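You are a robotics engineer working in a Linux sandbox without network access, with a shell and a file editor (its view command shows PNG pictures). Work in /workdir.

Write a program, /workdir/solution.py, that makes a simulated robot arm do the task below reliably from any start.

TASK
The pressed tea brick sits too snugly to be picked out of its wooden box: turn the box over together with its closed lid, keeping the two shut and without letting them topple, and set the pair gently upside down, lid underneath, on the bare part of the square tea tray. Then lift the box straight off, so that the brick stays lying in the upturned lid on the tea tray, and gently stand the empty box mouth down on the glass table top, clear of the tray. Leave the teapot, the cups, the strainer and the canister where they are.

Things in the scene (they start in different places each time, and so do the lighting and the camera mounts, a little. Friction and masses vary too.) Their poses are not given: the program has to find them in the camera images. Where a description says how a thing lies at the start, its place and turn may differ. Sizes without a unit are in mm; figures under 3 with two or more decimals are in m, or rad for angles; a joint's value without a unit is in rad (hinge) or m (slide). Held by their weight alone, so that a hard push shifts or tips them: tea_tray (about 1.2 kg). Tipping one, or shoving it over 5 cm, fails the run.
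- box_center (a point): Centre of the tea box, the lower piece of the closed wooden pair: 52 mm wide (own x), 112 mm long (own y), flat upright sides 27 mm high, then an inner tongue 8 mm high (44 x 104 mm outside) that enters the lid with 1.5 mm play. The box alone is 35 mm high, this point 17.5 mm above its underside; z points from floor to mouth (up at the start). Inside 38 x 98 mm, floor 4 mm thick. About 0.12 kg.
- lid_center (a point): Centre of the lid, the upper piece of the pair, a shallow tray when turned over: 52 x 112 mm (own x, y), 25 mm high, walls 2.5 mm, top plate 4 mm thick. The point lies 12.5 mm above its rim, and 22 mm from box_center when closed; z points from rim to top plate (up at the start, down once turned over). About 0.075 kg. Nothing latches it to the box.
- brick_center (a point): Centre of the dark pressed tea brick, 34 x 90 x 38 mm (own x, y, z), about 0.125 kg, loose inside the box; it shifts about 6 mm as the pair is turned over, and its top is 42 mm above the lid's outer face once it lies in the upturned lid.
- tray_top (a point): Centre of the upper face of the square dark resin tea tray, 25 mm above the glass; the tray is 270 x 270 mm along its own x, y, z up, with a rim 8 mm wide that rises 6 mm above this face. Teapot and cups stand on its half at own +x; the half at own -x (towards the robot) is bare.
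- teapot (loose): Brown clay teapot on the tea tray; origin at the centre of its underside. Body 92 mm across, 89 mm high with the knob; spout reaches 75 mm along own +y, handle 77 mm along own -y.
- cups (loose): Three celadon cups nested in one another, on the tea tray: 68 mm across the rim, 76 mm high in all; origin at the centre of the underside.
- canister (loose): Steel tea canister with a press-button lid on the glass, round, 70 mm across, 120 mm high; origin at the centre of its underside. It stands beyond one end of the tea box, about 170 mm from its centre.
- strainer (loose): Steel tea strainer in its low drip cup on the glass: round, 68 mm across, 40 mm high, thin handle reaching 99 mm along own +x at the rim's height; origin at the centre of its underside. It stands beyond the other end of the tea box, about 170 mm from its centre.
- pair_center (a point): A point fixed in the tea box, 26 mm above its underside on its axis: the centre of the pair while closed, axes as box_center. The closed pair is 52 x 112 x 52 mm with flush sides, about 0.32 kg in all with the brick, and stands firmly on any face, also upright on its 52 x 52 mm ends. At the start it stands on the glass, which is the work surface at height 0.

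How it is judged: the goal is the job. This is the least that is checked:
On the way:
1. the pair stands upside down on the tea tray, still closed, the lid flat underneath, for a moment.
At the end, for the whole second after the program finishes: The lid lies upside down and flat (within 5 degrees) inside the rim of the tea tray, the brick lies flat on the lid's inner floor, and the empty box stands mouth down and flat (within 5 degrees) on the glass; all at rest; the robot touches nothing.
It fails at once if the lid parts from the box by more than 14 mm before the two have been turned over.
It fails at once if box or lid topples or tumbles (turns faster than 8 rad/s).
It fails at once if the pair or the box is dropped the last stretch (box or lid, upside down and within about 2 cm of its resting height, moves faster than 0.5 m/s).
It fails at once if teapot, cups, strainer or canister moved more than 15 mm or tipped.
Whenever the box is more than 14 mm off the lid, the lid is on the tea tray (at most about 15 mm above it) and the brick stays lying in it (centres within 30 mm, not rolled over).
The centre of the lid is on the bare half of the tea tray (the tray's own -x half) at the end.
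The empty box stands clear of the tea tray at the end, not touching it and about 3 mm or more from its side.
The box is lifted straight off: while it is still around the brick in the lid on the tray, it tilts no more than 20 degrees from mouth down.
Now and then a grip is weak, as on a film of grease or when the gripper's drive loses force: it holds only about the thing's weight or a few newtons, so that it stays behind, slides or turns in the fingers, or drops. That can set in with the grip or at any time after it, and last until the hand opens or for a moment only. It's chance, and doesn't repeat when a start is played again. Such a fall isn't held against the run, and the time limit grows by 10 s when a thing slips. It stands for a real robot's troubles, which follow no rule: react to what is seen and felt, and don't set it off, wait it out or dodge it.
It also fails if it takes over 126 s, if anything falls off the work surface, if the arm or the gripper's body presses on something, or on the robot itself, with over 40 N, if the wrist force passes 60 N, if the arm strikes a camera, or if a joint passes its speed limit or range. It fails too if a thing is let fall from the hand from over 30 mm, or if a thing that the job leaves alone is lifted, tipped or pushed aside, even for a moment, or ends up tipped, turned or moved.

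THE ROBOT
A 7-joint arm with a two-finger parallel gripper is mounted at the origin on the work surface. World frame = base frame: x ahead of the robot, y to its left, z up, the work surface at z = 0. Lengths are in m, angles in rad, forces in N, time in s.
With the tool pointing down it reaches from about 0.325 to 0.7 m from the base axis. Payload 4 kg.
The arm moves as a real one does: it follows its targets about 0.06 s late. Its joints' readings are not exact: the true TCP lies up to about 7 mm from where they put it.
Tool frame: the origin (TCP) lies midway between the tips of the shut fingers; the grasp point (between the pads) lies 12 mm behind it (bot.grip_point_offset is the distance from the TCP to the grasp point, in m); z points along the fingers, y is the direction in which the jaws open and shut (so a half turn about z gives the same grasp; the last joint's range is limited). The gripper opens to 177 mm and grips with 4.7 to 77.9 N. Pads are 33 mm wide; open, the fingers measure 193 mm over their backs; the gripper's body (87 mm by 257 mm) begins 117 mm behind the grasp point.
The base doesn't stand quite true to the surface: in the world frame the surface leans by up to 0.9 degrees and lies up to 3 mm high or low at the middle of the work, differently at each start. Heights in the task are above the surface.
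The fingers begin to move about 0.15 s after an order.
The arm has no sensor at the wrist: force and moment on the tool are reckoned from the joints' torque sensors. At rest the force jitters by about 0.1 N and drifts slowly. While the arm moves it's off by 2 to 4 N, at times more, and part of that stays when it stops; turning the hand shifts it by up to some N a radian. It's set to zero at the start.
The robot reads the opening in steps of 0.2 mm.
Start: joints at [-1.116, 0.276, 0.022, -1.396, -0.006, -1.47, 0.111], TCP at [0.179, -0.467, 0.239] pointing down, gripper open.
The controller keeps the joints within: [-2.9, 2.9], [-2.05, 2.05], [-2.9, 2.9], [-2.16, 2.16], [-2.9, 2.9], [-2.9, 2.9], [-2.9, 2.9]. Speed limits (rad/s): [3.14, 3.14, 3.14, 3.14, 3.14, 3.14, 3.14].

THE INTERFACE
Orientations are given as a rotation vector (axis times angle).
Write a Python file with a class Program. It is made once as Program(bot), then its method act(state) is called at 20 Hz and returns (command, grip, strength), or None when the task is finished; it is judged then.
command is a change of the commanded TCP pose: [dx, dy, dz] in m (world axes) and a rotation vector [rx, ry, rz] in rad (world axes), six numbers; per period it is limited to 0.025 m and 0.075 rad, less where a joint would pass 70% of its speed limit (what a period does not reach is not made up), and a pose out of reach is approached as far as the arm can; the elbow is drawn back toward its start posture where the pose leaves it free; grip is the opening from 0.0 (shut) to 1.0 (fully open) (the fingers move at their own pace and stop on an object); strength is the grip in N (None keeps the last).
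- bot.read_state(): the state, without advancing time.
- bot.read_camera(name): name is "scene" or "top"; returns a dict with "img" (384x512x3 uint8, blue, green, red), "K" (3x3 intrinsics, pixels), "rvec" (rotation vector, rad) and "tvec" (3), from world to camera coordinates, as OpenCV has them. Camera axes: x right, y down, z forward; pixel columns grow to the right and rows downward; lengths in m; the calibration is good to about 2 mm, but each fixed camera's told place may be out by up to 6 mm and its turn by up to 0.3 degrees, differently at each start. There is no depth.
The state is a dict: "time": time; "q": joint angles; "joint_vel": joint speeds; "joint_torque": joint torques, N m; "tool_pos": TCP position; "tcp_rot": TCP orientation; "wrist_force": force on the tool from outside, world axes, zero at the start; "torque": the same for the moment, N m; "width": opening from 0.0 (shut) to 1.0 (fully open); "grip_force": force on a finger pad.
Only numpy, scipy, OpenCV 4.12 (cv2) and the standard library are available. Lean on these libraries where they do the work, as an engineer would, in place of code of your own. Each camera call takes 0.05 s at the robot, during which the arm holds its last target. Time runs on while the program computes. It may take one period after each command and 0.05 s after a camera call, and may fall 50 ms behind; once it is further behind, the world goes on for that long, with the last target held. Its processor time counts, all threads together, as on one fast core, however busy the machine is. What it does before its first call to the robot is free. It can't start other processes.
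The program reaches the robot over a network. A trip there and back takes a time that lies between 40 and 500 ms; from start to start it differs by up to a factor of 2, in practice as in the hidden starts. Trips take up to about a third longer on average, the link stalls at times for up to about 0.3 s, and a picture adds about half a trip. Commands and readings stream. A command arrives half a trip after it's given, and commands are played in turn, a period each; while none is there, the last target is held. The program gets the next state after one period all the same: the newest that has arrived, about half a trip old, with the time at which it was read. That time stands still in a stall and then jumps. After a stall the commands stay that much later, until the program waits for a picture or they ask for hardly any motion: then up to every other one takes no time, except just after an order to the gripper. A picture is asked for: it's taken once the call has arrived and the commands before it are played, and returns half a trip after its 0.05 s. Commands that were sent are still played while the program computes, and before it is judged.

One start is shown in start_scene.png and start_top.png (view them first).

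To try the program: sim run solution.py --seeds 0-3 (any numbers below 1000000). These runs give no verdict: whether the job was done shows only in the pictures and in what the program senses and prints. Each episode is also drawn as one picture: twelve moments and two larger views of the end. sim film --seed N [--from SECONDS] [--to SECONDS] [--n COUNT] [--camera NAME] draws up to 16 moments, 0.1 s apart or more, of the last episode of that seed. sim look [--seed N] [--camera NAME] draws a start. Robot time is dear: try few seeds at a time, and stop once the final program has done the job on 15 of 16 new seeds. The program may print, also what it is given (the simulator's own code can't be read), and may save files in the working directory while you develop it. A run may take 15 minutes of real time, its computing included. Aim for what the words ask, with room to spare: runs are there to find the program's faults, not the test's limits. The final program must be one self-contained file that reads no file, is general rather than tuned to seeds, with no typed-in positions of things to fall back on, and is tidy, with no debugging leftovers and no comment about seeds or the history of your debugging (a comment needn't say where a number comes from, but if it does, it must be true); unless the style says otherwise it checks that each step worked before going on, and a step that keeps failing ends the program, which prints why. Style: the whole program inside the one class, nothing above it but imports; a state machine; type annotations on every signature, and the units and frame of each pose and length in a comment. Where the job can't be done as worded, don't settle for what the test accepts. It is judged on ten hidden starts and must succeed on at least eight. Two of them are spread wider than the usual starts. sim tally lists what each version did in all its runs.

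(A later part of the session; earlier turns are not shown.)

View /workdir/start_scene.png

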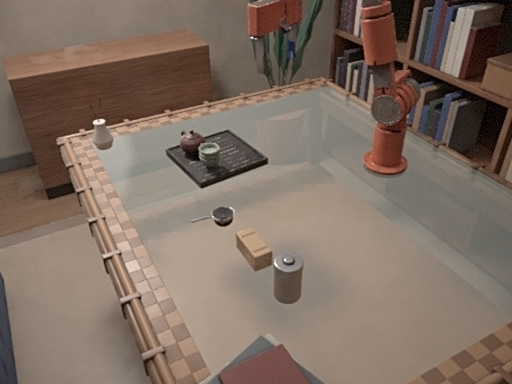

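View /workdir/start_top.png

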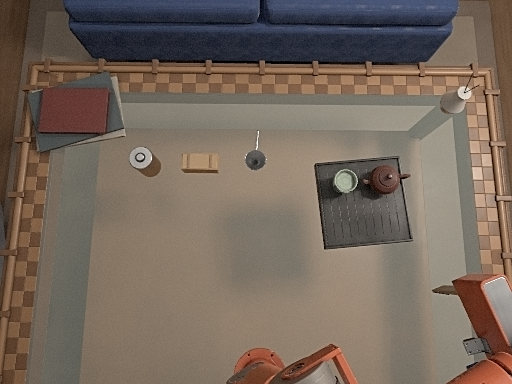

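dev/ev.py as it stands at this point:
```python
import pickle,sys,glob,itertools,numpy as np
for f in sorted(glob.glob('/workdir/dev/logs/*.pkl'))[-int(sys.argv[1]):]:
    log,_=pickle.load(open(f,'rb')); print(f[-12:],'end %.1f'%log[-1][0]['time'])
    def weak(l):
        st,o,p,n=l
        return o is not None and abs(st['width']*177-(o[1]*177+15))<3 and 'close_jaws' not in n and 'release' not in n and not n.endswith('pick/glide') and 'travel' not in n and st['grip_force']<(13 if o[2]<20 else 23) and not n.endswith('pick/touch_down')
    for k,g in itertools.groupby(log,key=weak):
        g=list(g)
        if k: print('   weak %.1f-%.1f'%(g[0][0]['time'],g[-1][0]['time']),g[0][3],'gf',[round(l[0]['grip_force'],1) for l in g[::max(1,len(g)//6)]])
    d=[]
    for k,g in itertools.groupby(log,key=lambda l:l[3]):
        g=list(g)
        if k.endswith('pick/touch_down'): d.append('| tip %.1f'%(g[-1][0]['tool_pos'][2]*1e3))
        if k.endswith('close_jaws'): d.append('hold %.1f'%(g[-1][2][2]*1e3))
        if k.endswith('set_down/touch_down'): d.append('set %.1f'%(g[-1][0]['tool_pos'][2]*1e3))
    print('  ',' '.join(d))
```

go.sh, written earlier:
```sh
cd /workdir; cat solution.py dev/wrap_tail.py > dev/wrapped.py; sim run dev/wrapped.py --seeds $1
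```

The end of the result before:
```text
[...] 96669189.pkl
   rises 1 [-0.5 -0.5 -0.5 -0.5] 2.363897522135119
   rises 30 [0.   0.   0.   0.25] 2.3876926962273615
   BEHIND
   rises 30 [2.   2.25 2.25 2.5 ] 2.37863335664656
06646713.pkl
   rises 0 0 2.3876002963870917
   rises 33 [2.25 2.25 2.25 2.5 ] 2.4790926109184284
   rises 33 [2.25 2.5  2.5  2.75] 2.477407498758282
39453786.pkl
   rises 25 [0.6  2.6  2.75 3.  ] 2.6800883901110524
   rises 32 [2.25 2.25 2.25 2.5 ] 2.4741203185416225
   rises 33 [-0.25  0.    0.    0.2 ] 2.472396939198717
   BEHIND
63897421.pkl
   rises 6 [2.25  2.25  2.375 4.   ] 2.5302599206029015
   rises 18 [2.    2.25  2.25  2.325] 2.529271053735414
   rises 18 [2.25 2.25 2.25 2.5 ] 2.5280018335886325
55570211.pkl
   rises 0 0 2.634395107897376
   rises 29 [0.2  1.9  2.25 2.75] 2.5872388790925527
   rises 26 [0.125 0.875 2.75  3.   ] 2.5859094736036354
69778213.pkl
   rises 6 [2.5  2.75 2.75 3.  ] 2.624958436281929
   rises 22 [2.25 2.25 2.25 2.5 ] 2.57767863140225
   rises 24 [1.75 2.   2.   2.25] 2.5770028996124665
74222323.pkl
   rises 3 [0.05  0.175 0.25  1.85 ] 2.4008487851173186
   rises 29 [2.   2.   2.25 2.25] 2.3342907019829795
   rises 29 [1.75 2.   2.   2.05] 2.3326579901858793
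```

```bash
cd /workdir && time bash dev/go.sh 16-23 | grep -v -e drawn -e printed | cut -c1-150; python3 dev/ev.py 8
```

```text
seed 16: ran (72.0 s, 0.56 s of it while the program computed)
  peaks (forces smoothed over 0.04 s; joint_speed as a share of its limit): {'wrist_N': 22.76, 'joint_speed': 0.57}
       darkness [ 0.223 -0.027] 0.89
       0.3 s  pair at [0.677 0.08  0.031], tray at [ 0.456 -0.148  0.105], turning spot [0.348 0.253 2.199]
       rises 7 [-5.35   1.125  2.25   3.35 ] 2.61858626412905
       darkness [ 0.224 -0.033] 0.86
      18.7 s  pair lid up at [ 0.333  0.242 -0.947]
       rises 34 [1.25 2.5  2.5  3.  ] 2.6390135589897454
       darkness [-0.003  0.017] 0.86
      31.6 s  pair on its side at [ 0.333  0.241 -0.948]
       rises 30 [2.   2.5  2.5  2.75] 2.6386735645956776
       darkness [0.001 0.151] 0.84
      45.6 s  pair upside down at [ 0.333  0.241 -0.959]
       rises 27 [1.5  2.   2.5  2.75] 2.638969626561277
       darkness [-0.059  0.246] 0.79
      58.7 s  pair upside down at [ 0.389 -0.146  0.095]
       darkness [-0.018  0.146] 0.84
      70.5 s  box upside down at [ 0.26  -0.28   0.087]
       brick 0.00025958967 0.10859985
      70.5 s  done: the brick lies in the lid on the tray, the box stands on the glass
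    log /workdir/dev/logs/1799216369912845724.pkl
seed 17: ran (81.25 s, 0.46 s of it while the program computed)
  peaks (forces smoothed over 0.04 s; joint_speed as a share of its limit): {'wrist_N': 25.64, 'joint_speed': 0.61}
       darkness [ 0.172 -0.009] 0.82
       0.4 s  pair at [ 0.528 -0.219  0.017], tray at [0.572 0.232 0.035], turning spot [ 0.29  -0.261  0.838]
       rises 9 [0.7  2.25 2.5  2.9 ] 2.373331485546146
       darkness [ 0.214 -0.031] 0.82
      20.9 s  pair lid up at [ 0.283 -0.255  0.833]
       rises 30 [2.   2.25 2.25 2.5 ] 2.300574962741649
       darkness [0.018 0.008] 0.83
      35.8 s  pair on its side at [ 0.284 -0.255  0.825]
       rises 29 [1.95 2.   2.   2.25] 2.300697401046847
       darkness [0.028 0.129] 0.8
      49.9 s  pair upside down at [ 0.282 -0.256  0.815]
       rises 32 [2.   2.25 2.25 2.5 ] 2.299356076046223
       darkness [0.004 0.208] 0.82
      66.6 s  pair upside down at [0.521 0.225 0.027]
       darkness [0.003 0.154] 0.81
      79.6 s  box upside down at [0.38  0.22  0.025]
       brick 0.0 0.11304755
      79.6 s  done: the brick lies in the lid on the tray, the box stands on the glass
    log /workdir/dev/logs/1799216369844822555.pkl
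seed 18: ran (81.13 s, 0.54 s of it while the program computed)
  peaks (forces smoothed over 0.04 s; joint_speed as a share of its limit): {'wrist_N': 24.04, 'joint_speed': 0.5}
       darkness [ 0.202 -0.027] 0.84
       0.4 s  pair at [ 0.687  0.121 -0.723], tray at [ 0.488 -0.256  0.   ], turning spot [0.393 0.175 1.99 ]
       rises 26 [2.25  2.25  2.375 2.875] 2.6367111404980506
       darkness [ 0.274 -0.071] 0.8
      21.0 s  pair lid up at [ 0.393  0.175 -1.155]
       rises 22 [1.75   1.8375 2.     2.7   ] 2.6057255023031303
       darkness [0.005 0.012] 0.8
      36.0 s  pair on its side at [ 0.395  0.172 -1.146]
       rises 27 [2.5  2.5  2.5  2.75] 2.6038579900631476
       darkness [0.003 0.139] 0.77
      49.5 s  pair upside down at [ 0.395  0.17  -1.154]
       rises 24 [2.   2.25 2.25 2.5 ] 2.6033066832559086
       darkness [-0.05   0.189] 0.77
      64.9 s  pair upside down at [ 0.415 -0.253  0.   ]
       darkness [0.033 0.14 ] 0.84
      79.5 s  box upside down at [ 0.281 -0.26  -0.   ]
       brick 0.0 0.13013569
      79.5 s  done: the brick lies in the lid on the tray, the box stands on the glass
    log /workdir/dev/logs/1799216369821406135.pkl
seed 19: ran (98.31 s, 0.79 s of it while the program computed)
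  peaks (forces smoothed over 0.04 s; joint_speed as a share of its limit): {'wrist_N': 23.54, 'joint_speed': 0.72}
       darkness [ 0.219 -0.042] 0.74
       0.4 s  pair at [ 0.668  0.216 -0.223], tray at [ 0.552 -0.304  0.   ], turning spot [0.381 0.081 1.78 ]
       rises 27 [1.9 2.  2.  2.5] 2.6506446156693073
       darkness [ 0.242 -0.046] 0.84
      19.9 s  pair lid up at [ 0.382  0.081 -1.368]
       rises 32 [0.     0.4625 0.5    0.75  ] 2.523413457459668
      29.5 s  TURN slipped: the load did not rise with the hand
       darkness [ 0.237 -0.05 ] 0.84
      31.4 s  pair lid up at [ 0.384  0.082 -1.381]
       rises 31 [2.25 2.5  2.5  2.75] 2.5249054514912075
       darkness [-0.015  0.036] 0.84
      44.9 s  pair on its side at [ 0.385  0.079 -1.367]
       rises 31 [1.25 1.5  1.5  2.  ] 2.5230776481994326
      52.0 s  TURN slipped: the grip is weak
       darkness [-0.018  0.014] 0.84
      54.0 s  pair on its side at [ 0.386  0.079 -1.368]
       rises 31 [2.5  2.5  2.75 2.75] 2.52374933609579
       darkness [-0.025  0.171] 0.78
      68.5 s  pair upside down at [ 0.386  0.078 -1.362]
       rises 36 [2.   2.25 2.25 2.5 ] 2.522841680555615
       darkness [-0.016  0.183] 0.64
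      84.1 s  pair upside down at [ 0.481 -0.304  0.002]
       darkness [0.031 0.094] 0.69
      96.7 s  box upside down at [ 0.342 -0.3   -0.012]
       brick 0.007290071 0.119165845
      96.7 s  done: the brick lies in the lid on the tray, the box stands on the glass
    log /workdir/dev/logs/1799216369848920884.pkl
seed 20: ran (85.78 s, 0.73 s of it while the program computed)
  peaks (forces smoothed over 0.04 s; joint_speed as a share of its limit): {'wrist_N': 25.11, 'joint_speed': 0.71}
       darkness [ 0.249 -0.041] 0.83
       0.5 s  pair at [0.622 0.211 0.189], tray at [ 0.62  -0.332  0.14 ], turning spot [ 0.428 -0.045  1.466]
       rises 28 [2.5  2.5  2.75 3.  ] 2.607864472574363
       darkness [ 0.231 -0.013] 0.84
      23.2 s  pair lid up at [ 0.416 -0.044  1.456]
       rises 33 [2.05 2.25 2.5  2.5 ] 2.460412017976722
       darkness [-0.005  0.039] 0.84
      42.2 s  pair on its side at [ 0.416 -0.046  1.449]
       rises 33 [2.25 2.25 2.5  2.7 ] 2.4586463302100583
       darkness [-0.005  0.17 ] 0.81
      56.6 s  pair upside down at [ 0.416 -0.048  1.451]
       rises 36 [2.25 2.25 2.25 2.5 ] 2.45760467004348
       darkness [0.    0.189] 0.65
      70.8 s  pair upside down at [ 0.558 -0.331  0.141]
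       darkness [0.    0.148] 0.58
      84.1 s  box upside down at [ 0.419 -0.34   0.139]
       brick 0.0 0.090982616
      84.1 s  done: the brick lies in the lid on the tray, the box stands on the glass
    log /workdir/dev/logs/1799216488756960909.pkl
seed 21: ran (72.13 s, 0.5 s of it while the program computed)
  peaks (forces smoothed over 0.04 s; joint_speed as a share of its limit): {'wrist_N': 27.57, 'joint_speed': 0.5}
       darkness [ 0.213 -0.025] 0.77
       0.3 s  pair at [ 0.599 -0.222 -0.339], tray at [ 0.544  0.148 -0.122], turning spot [ 0.393 -0.175  1.152]
       rises 0 0 2.4004409011817813
       darkness [0.192 0.01 ] 0.84
      15.8 s  pair lid up at [ 0.393 -0.175  1.146]
       rises 25 [0.   0.   0.   0.25] 2.3912996861279794
      22.3 s  TURN slipped: the load did not rise with the hand
       darkness [ 0.234 -0.032] 0.81
      24.0 s  pair lid up at [ 0.393 -0.176  1.139]
       rises 24 [0.   0.   0.   0.25] 2.390435132964143
      30.5 s  TURN slipped: the load did not rise with the hand
       darkness [ 0.236 -0.031] 0.81
      32.2 s  pair lid up at [ 0.393 -0.176  1.133]
       rises 25 [2.25 2.25 2.5  2.65] 2.390243951797032
       darkness [-0.075  0.086] 0.87
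      45.1 s  pair upside down at [ 0.392 -0.177  1.134]
       rises 28 [2.25 2.5  2.5  2.5 ] 2.389589120184297
       darkness [0.001 0.096] 0.71
      59.4 s  pair upside down at [ 0.492  0.151 -0.124]
       darkness [0.005 0.015] 0.83
      70.6 s  box on its side at [ 0.337  0.16  -0.135]
       brick 0.0 0.0031924732
      70.6 s  stopped in INSPECT: the brick is not seen lying in the lid
    log /workdir/dev/logs/1799216489415073279.pkl
seed 22: ran (83.67 s, 0.74 s of it while the program computed)
  peaks (forces smoothed over 0.04 s; joint_speed as a share of its limit): {'wrist_N': 26.42, 'joint_speed': 0.53}
       darkness [ 0.202 -0.024] 0.82
       0.3 s  pair at [0.647 0.298 0.33 ], tray at [ 0.536 -0.36   0.105], turning spot [0.428 0.045 1.676]
       rises 37 [2.75 2.75 3.   3.25] 2.6940196914341072
       darkness [ 0.238 -0.056] 0.87
      19.4 s  pair lid up at [ 0.414  0.043 -1.442]
       rises 31 [-0.25  0.    0.    0.25] 2.5124357070760936
      27.6 s  TURN slipped: the load did not rise with the hand
       darkness [ 0.24  -0.038] 0.86
      29.5 s  pair lid up at [ 0.408  0.046 -1.447]
       rises 30 [2.25 2.25 2.5  2.5 ] 2.5125848132951774
       darkness [ 0.002 -0.001] 0.84
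      42.7 s  pair on its side at [ 0.409  0.044 -1.433]
       rises 31 [2.25 2.25 2.5  2.75] 2.510583257290932
       darkness [0.007 0.136] 0.82
      55.9 s  pair upside down at [ 0.409  0.042 -1.437]
       rises 30 [2.25 2.5  2.5  2.75] 2.5101678741739875
       darkness [0.    0.201] 0.77
      70.2 s  pair upside down at [ 0.473 -0.361  0.084]
       darkness [-0.006  0.156] 0.83
      82.1 s  box upside down at [ 0.34  -0.36   0.091]
       brick 0.0 0.1450297
      82.1 s  done: the brick lies in the lid on the tray, the box stands on the glass
    log /workdir/dev/logs/1799216505141265579.pkl
seed 23: ran (61.63 s, 0.57 s of it while the program computed)
  peaks (forces smoothed over 0.04 s; joint_speed as a share of its limit): {'wrist_N': 25.98, 'joint_speed': 0.58}
       darkness [ 0.208 -0.015] 0.75
       0.3 s  pair at [ 0.673 -0.242 -0.393], tray at [ 0.528  0.208 -0.087], turning spot [ 0.371 -0.121  1.257]
       rises 18 [2.5    2.7375 2.75   3.    ] 2.4208055907581354
       darkness [ 0.261 -0.065] 0.87
      20.2 s  pair lid up at [ 0.358 -0.116  1.235]
       rises 31 [2.   2.25 2.25 2.5 ] 2.420424391191716
       darkness [-0.036  0.111] 0.91
      34.0 s  pair upside down at [ 0.357 -0.119  1.225]
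       rises 36 [1.875 2.25  2.25  2.5  ] 2.4177780939461684
       darkness [0.001 0.097] 0.74
      48.7 s  pair upside down at [ 0.471  0.219 -0.09 ]
       darkness [-0.012  0.021] 0.83
      60.1 s  box on its side at [ 0.341  0.28  -0.103]
       brick 0.0 0.0021801963
      60.1 s  stopped in INSPECT: the brick is not seen lying in the lid
    log /workdir/dev/logs/1799216526911169285.pkl
8 run
21406135.pkl end 79.5
   | tip 4.1 hold 8.5 set 6.0 | tip 12.1 hold 20.5 set 17.4 | tip 11.6 hold 20.3 set 21.1 | tip 2.0 hold 6.6 set 32.0 | tip 24.5 hold 55.5 set 12.0
44822555.pkl end 79.6
   weak 31.7-32.4 turn/carry/set_down/touch_down gf [5.9, 2.9, 2.9, 2.9, 2.9, 2.9, 2.9, 2.9]
   | tip -1.6 hold 3.1 set -2.4 | tip 6.7 hold 15.5 set 18.2 | tip 6.5 hold 15.3 set 12.4 | tip -2.6 hold 1.8 set 34.1 | tip 29.3 hold 60.2 set 18.0
48920884.pkl end 96.7
   weak 49.7-50.1 turn/pick/try_lift/glide gf [14.0, 14.0, 14.0, 14.0, 14.0, 14.0, 14.0, 14.0, 14.0]
   | tip 2.3 hold 7.1 set 6.2 | tip 10.0 hold 18.8 set 26.2 | tip 10.2 hold 18.7 set 14.3 | tip 10.0 hold 18.5 set 21.7 | tip 10.2 hold 18.6 set 14.1 | tip 0.4 hold 5.1 set 28.9 | tip 22.7 hold 53.1 set 10.2
12845724.pkl end 70.5
   weak 40.2-42.2 turn/carry/set_down/touch_down gf [11.1, 8.9, 8.9, 8.9, 8.9, 8.9]
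   | tip 1.6 hold 6.1 set 6.3 | tip 11.4 hold 20.1 set 18.9 | tip 11.8 hold 20.1 set 10.3 | tip 1.4 hold 6.2 set 33.9 | tip 29.5 hold 60.2 set 19.5
56960909.pkl end 84.1
   weak 38.0-38.5 turn/carry/set_down/touch_down gf [6.4, 4.4, 4.4, 4.4, 4.4, 4.4]
   | tip 0.2 hold 4.5 set 0.1 | tip 11.1 hold 20.0 set 15.4 | tip 11.1 hold 19.8 set 15.8 | tip 1.7 hold 6.2 set 35.3 | tip 29.8 hold 60.3 set 17.5
15073279.pkl end 70.6
   weak 20.2-20.6 turn/pick/try_lift/glide gf [20.2, 20.2, 20.2, 20.2, 20.2, 20.2, 20.2, 20.2, 20.2]
   weak 40.4-42.0 turn/carry/set_down/touch_down gf [11.4, 10.8, 10.8, 10.8, 10.8, 10.8, 11.5]
   | tip 2.0 hold 6.9 set 10.2 | tip 15.2 hold 23.5 set 33.2 | tip 15.0 hold 23.5 set 33.5 | tip 15.1 hold 23.6 set 13.5 | tip 5.5 hold 10.0 set 31.6 | tip 26.9 hold 57.1 set 39.1
41265579.pkl end 82.1
   weak 12.9-15.2 fetch/transfer/carry gf [19.5, 19.3, 19.3, 19.3, 19.3, 19.3, 19.3]
   | tip -4.2 hold 0.7 set 10.5 | tip 9.0 hold 17.6 set 17.9 | tip 9.0 hold 17.7 set 15.7 | tip 9.4 hold 17.7 set 16.9 | tip -0.7 hold 3.9 set 30.4 | tip 25.5 hold 56.3 set 15.1
11169285.pkl end 60.1
   weak 30.6-30.8 turn/carry/set_down/touch_down gf [11.2, 7.5, 7.1, 7.1]
   | tip 5.9 hold 10.3 set 8.4 | tip 13.5 hold 22.2 set 21.2 | tip 4.1 hold 8.7 set 32.2 | tip 25.7 hold 56.3 set 33.9

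real	4m48.303s
user	0m0.050s
sys	0m0.018s
```

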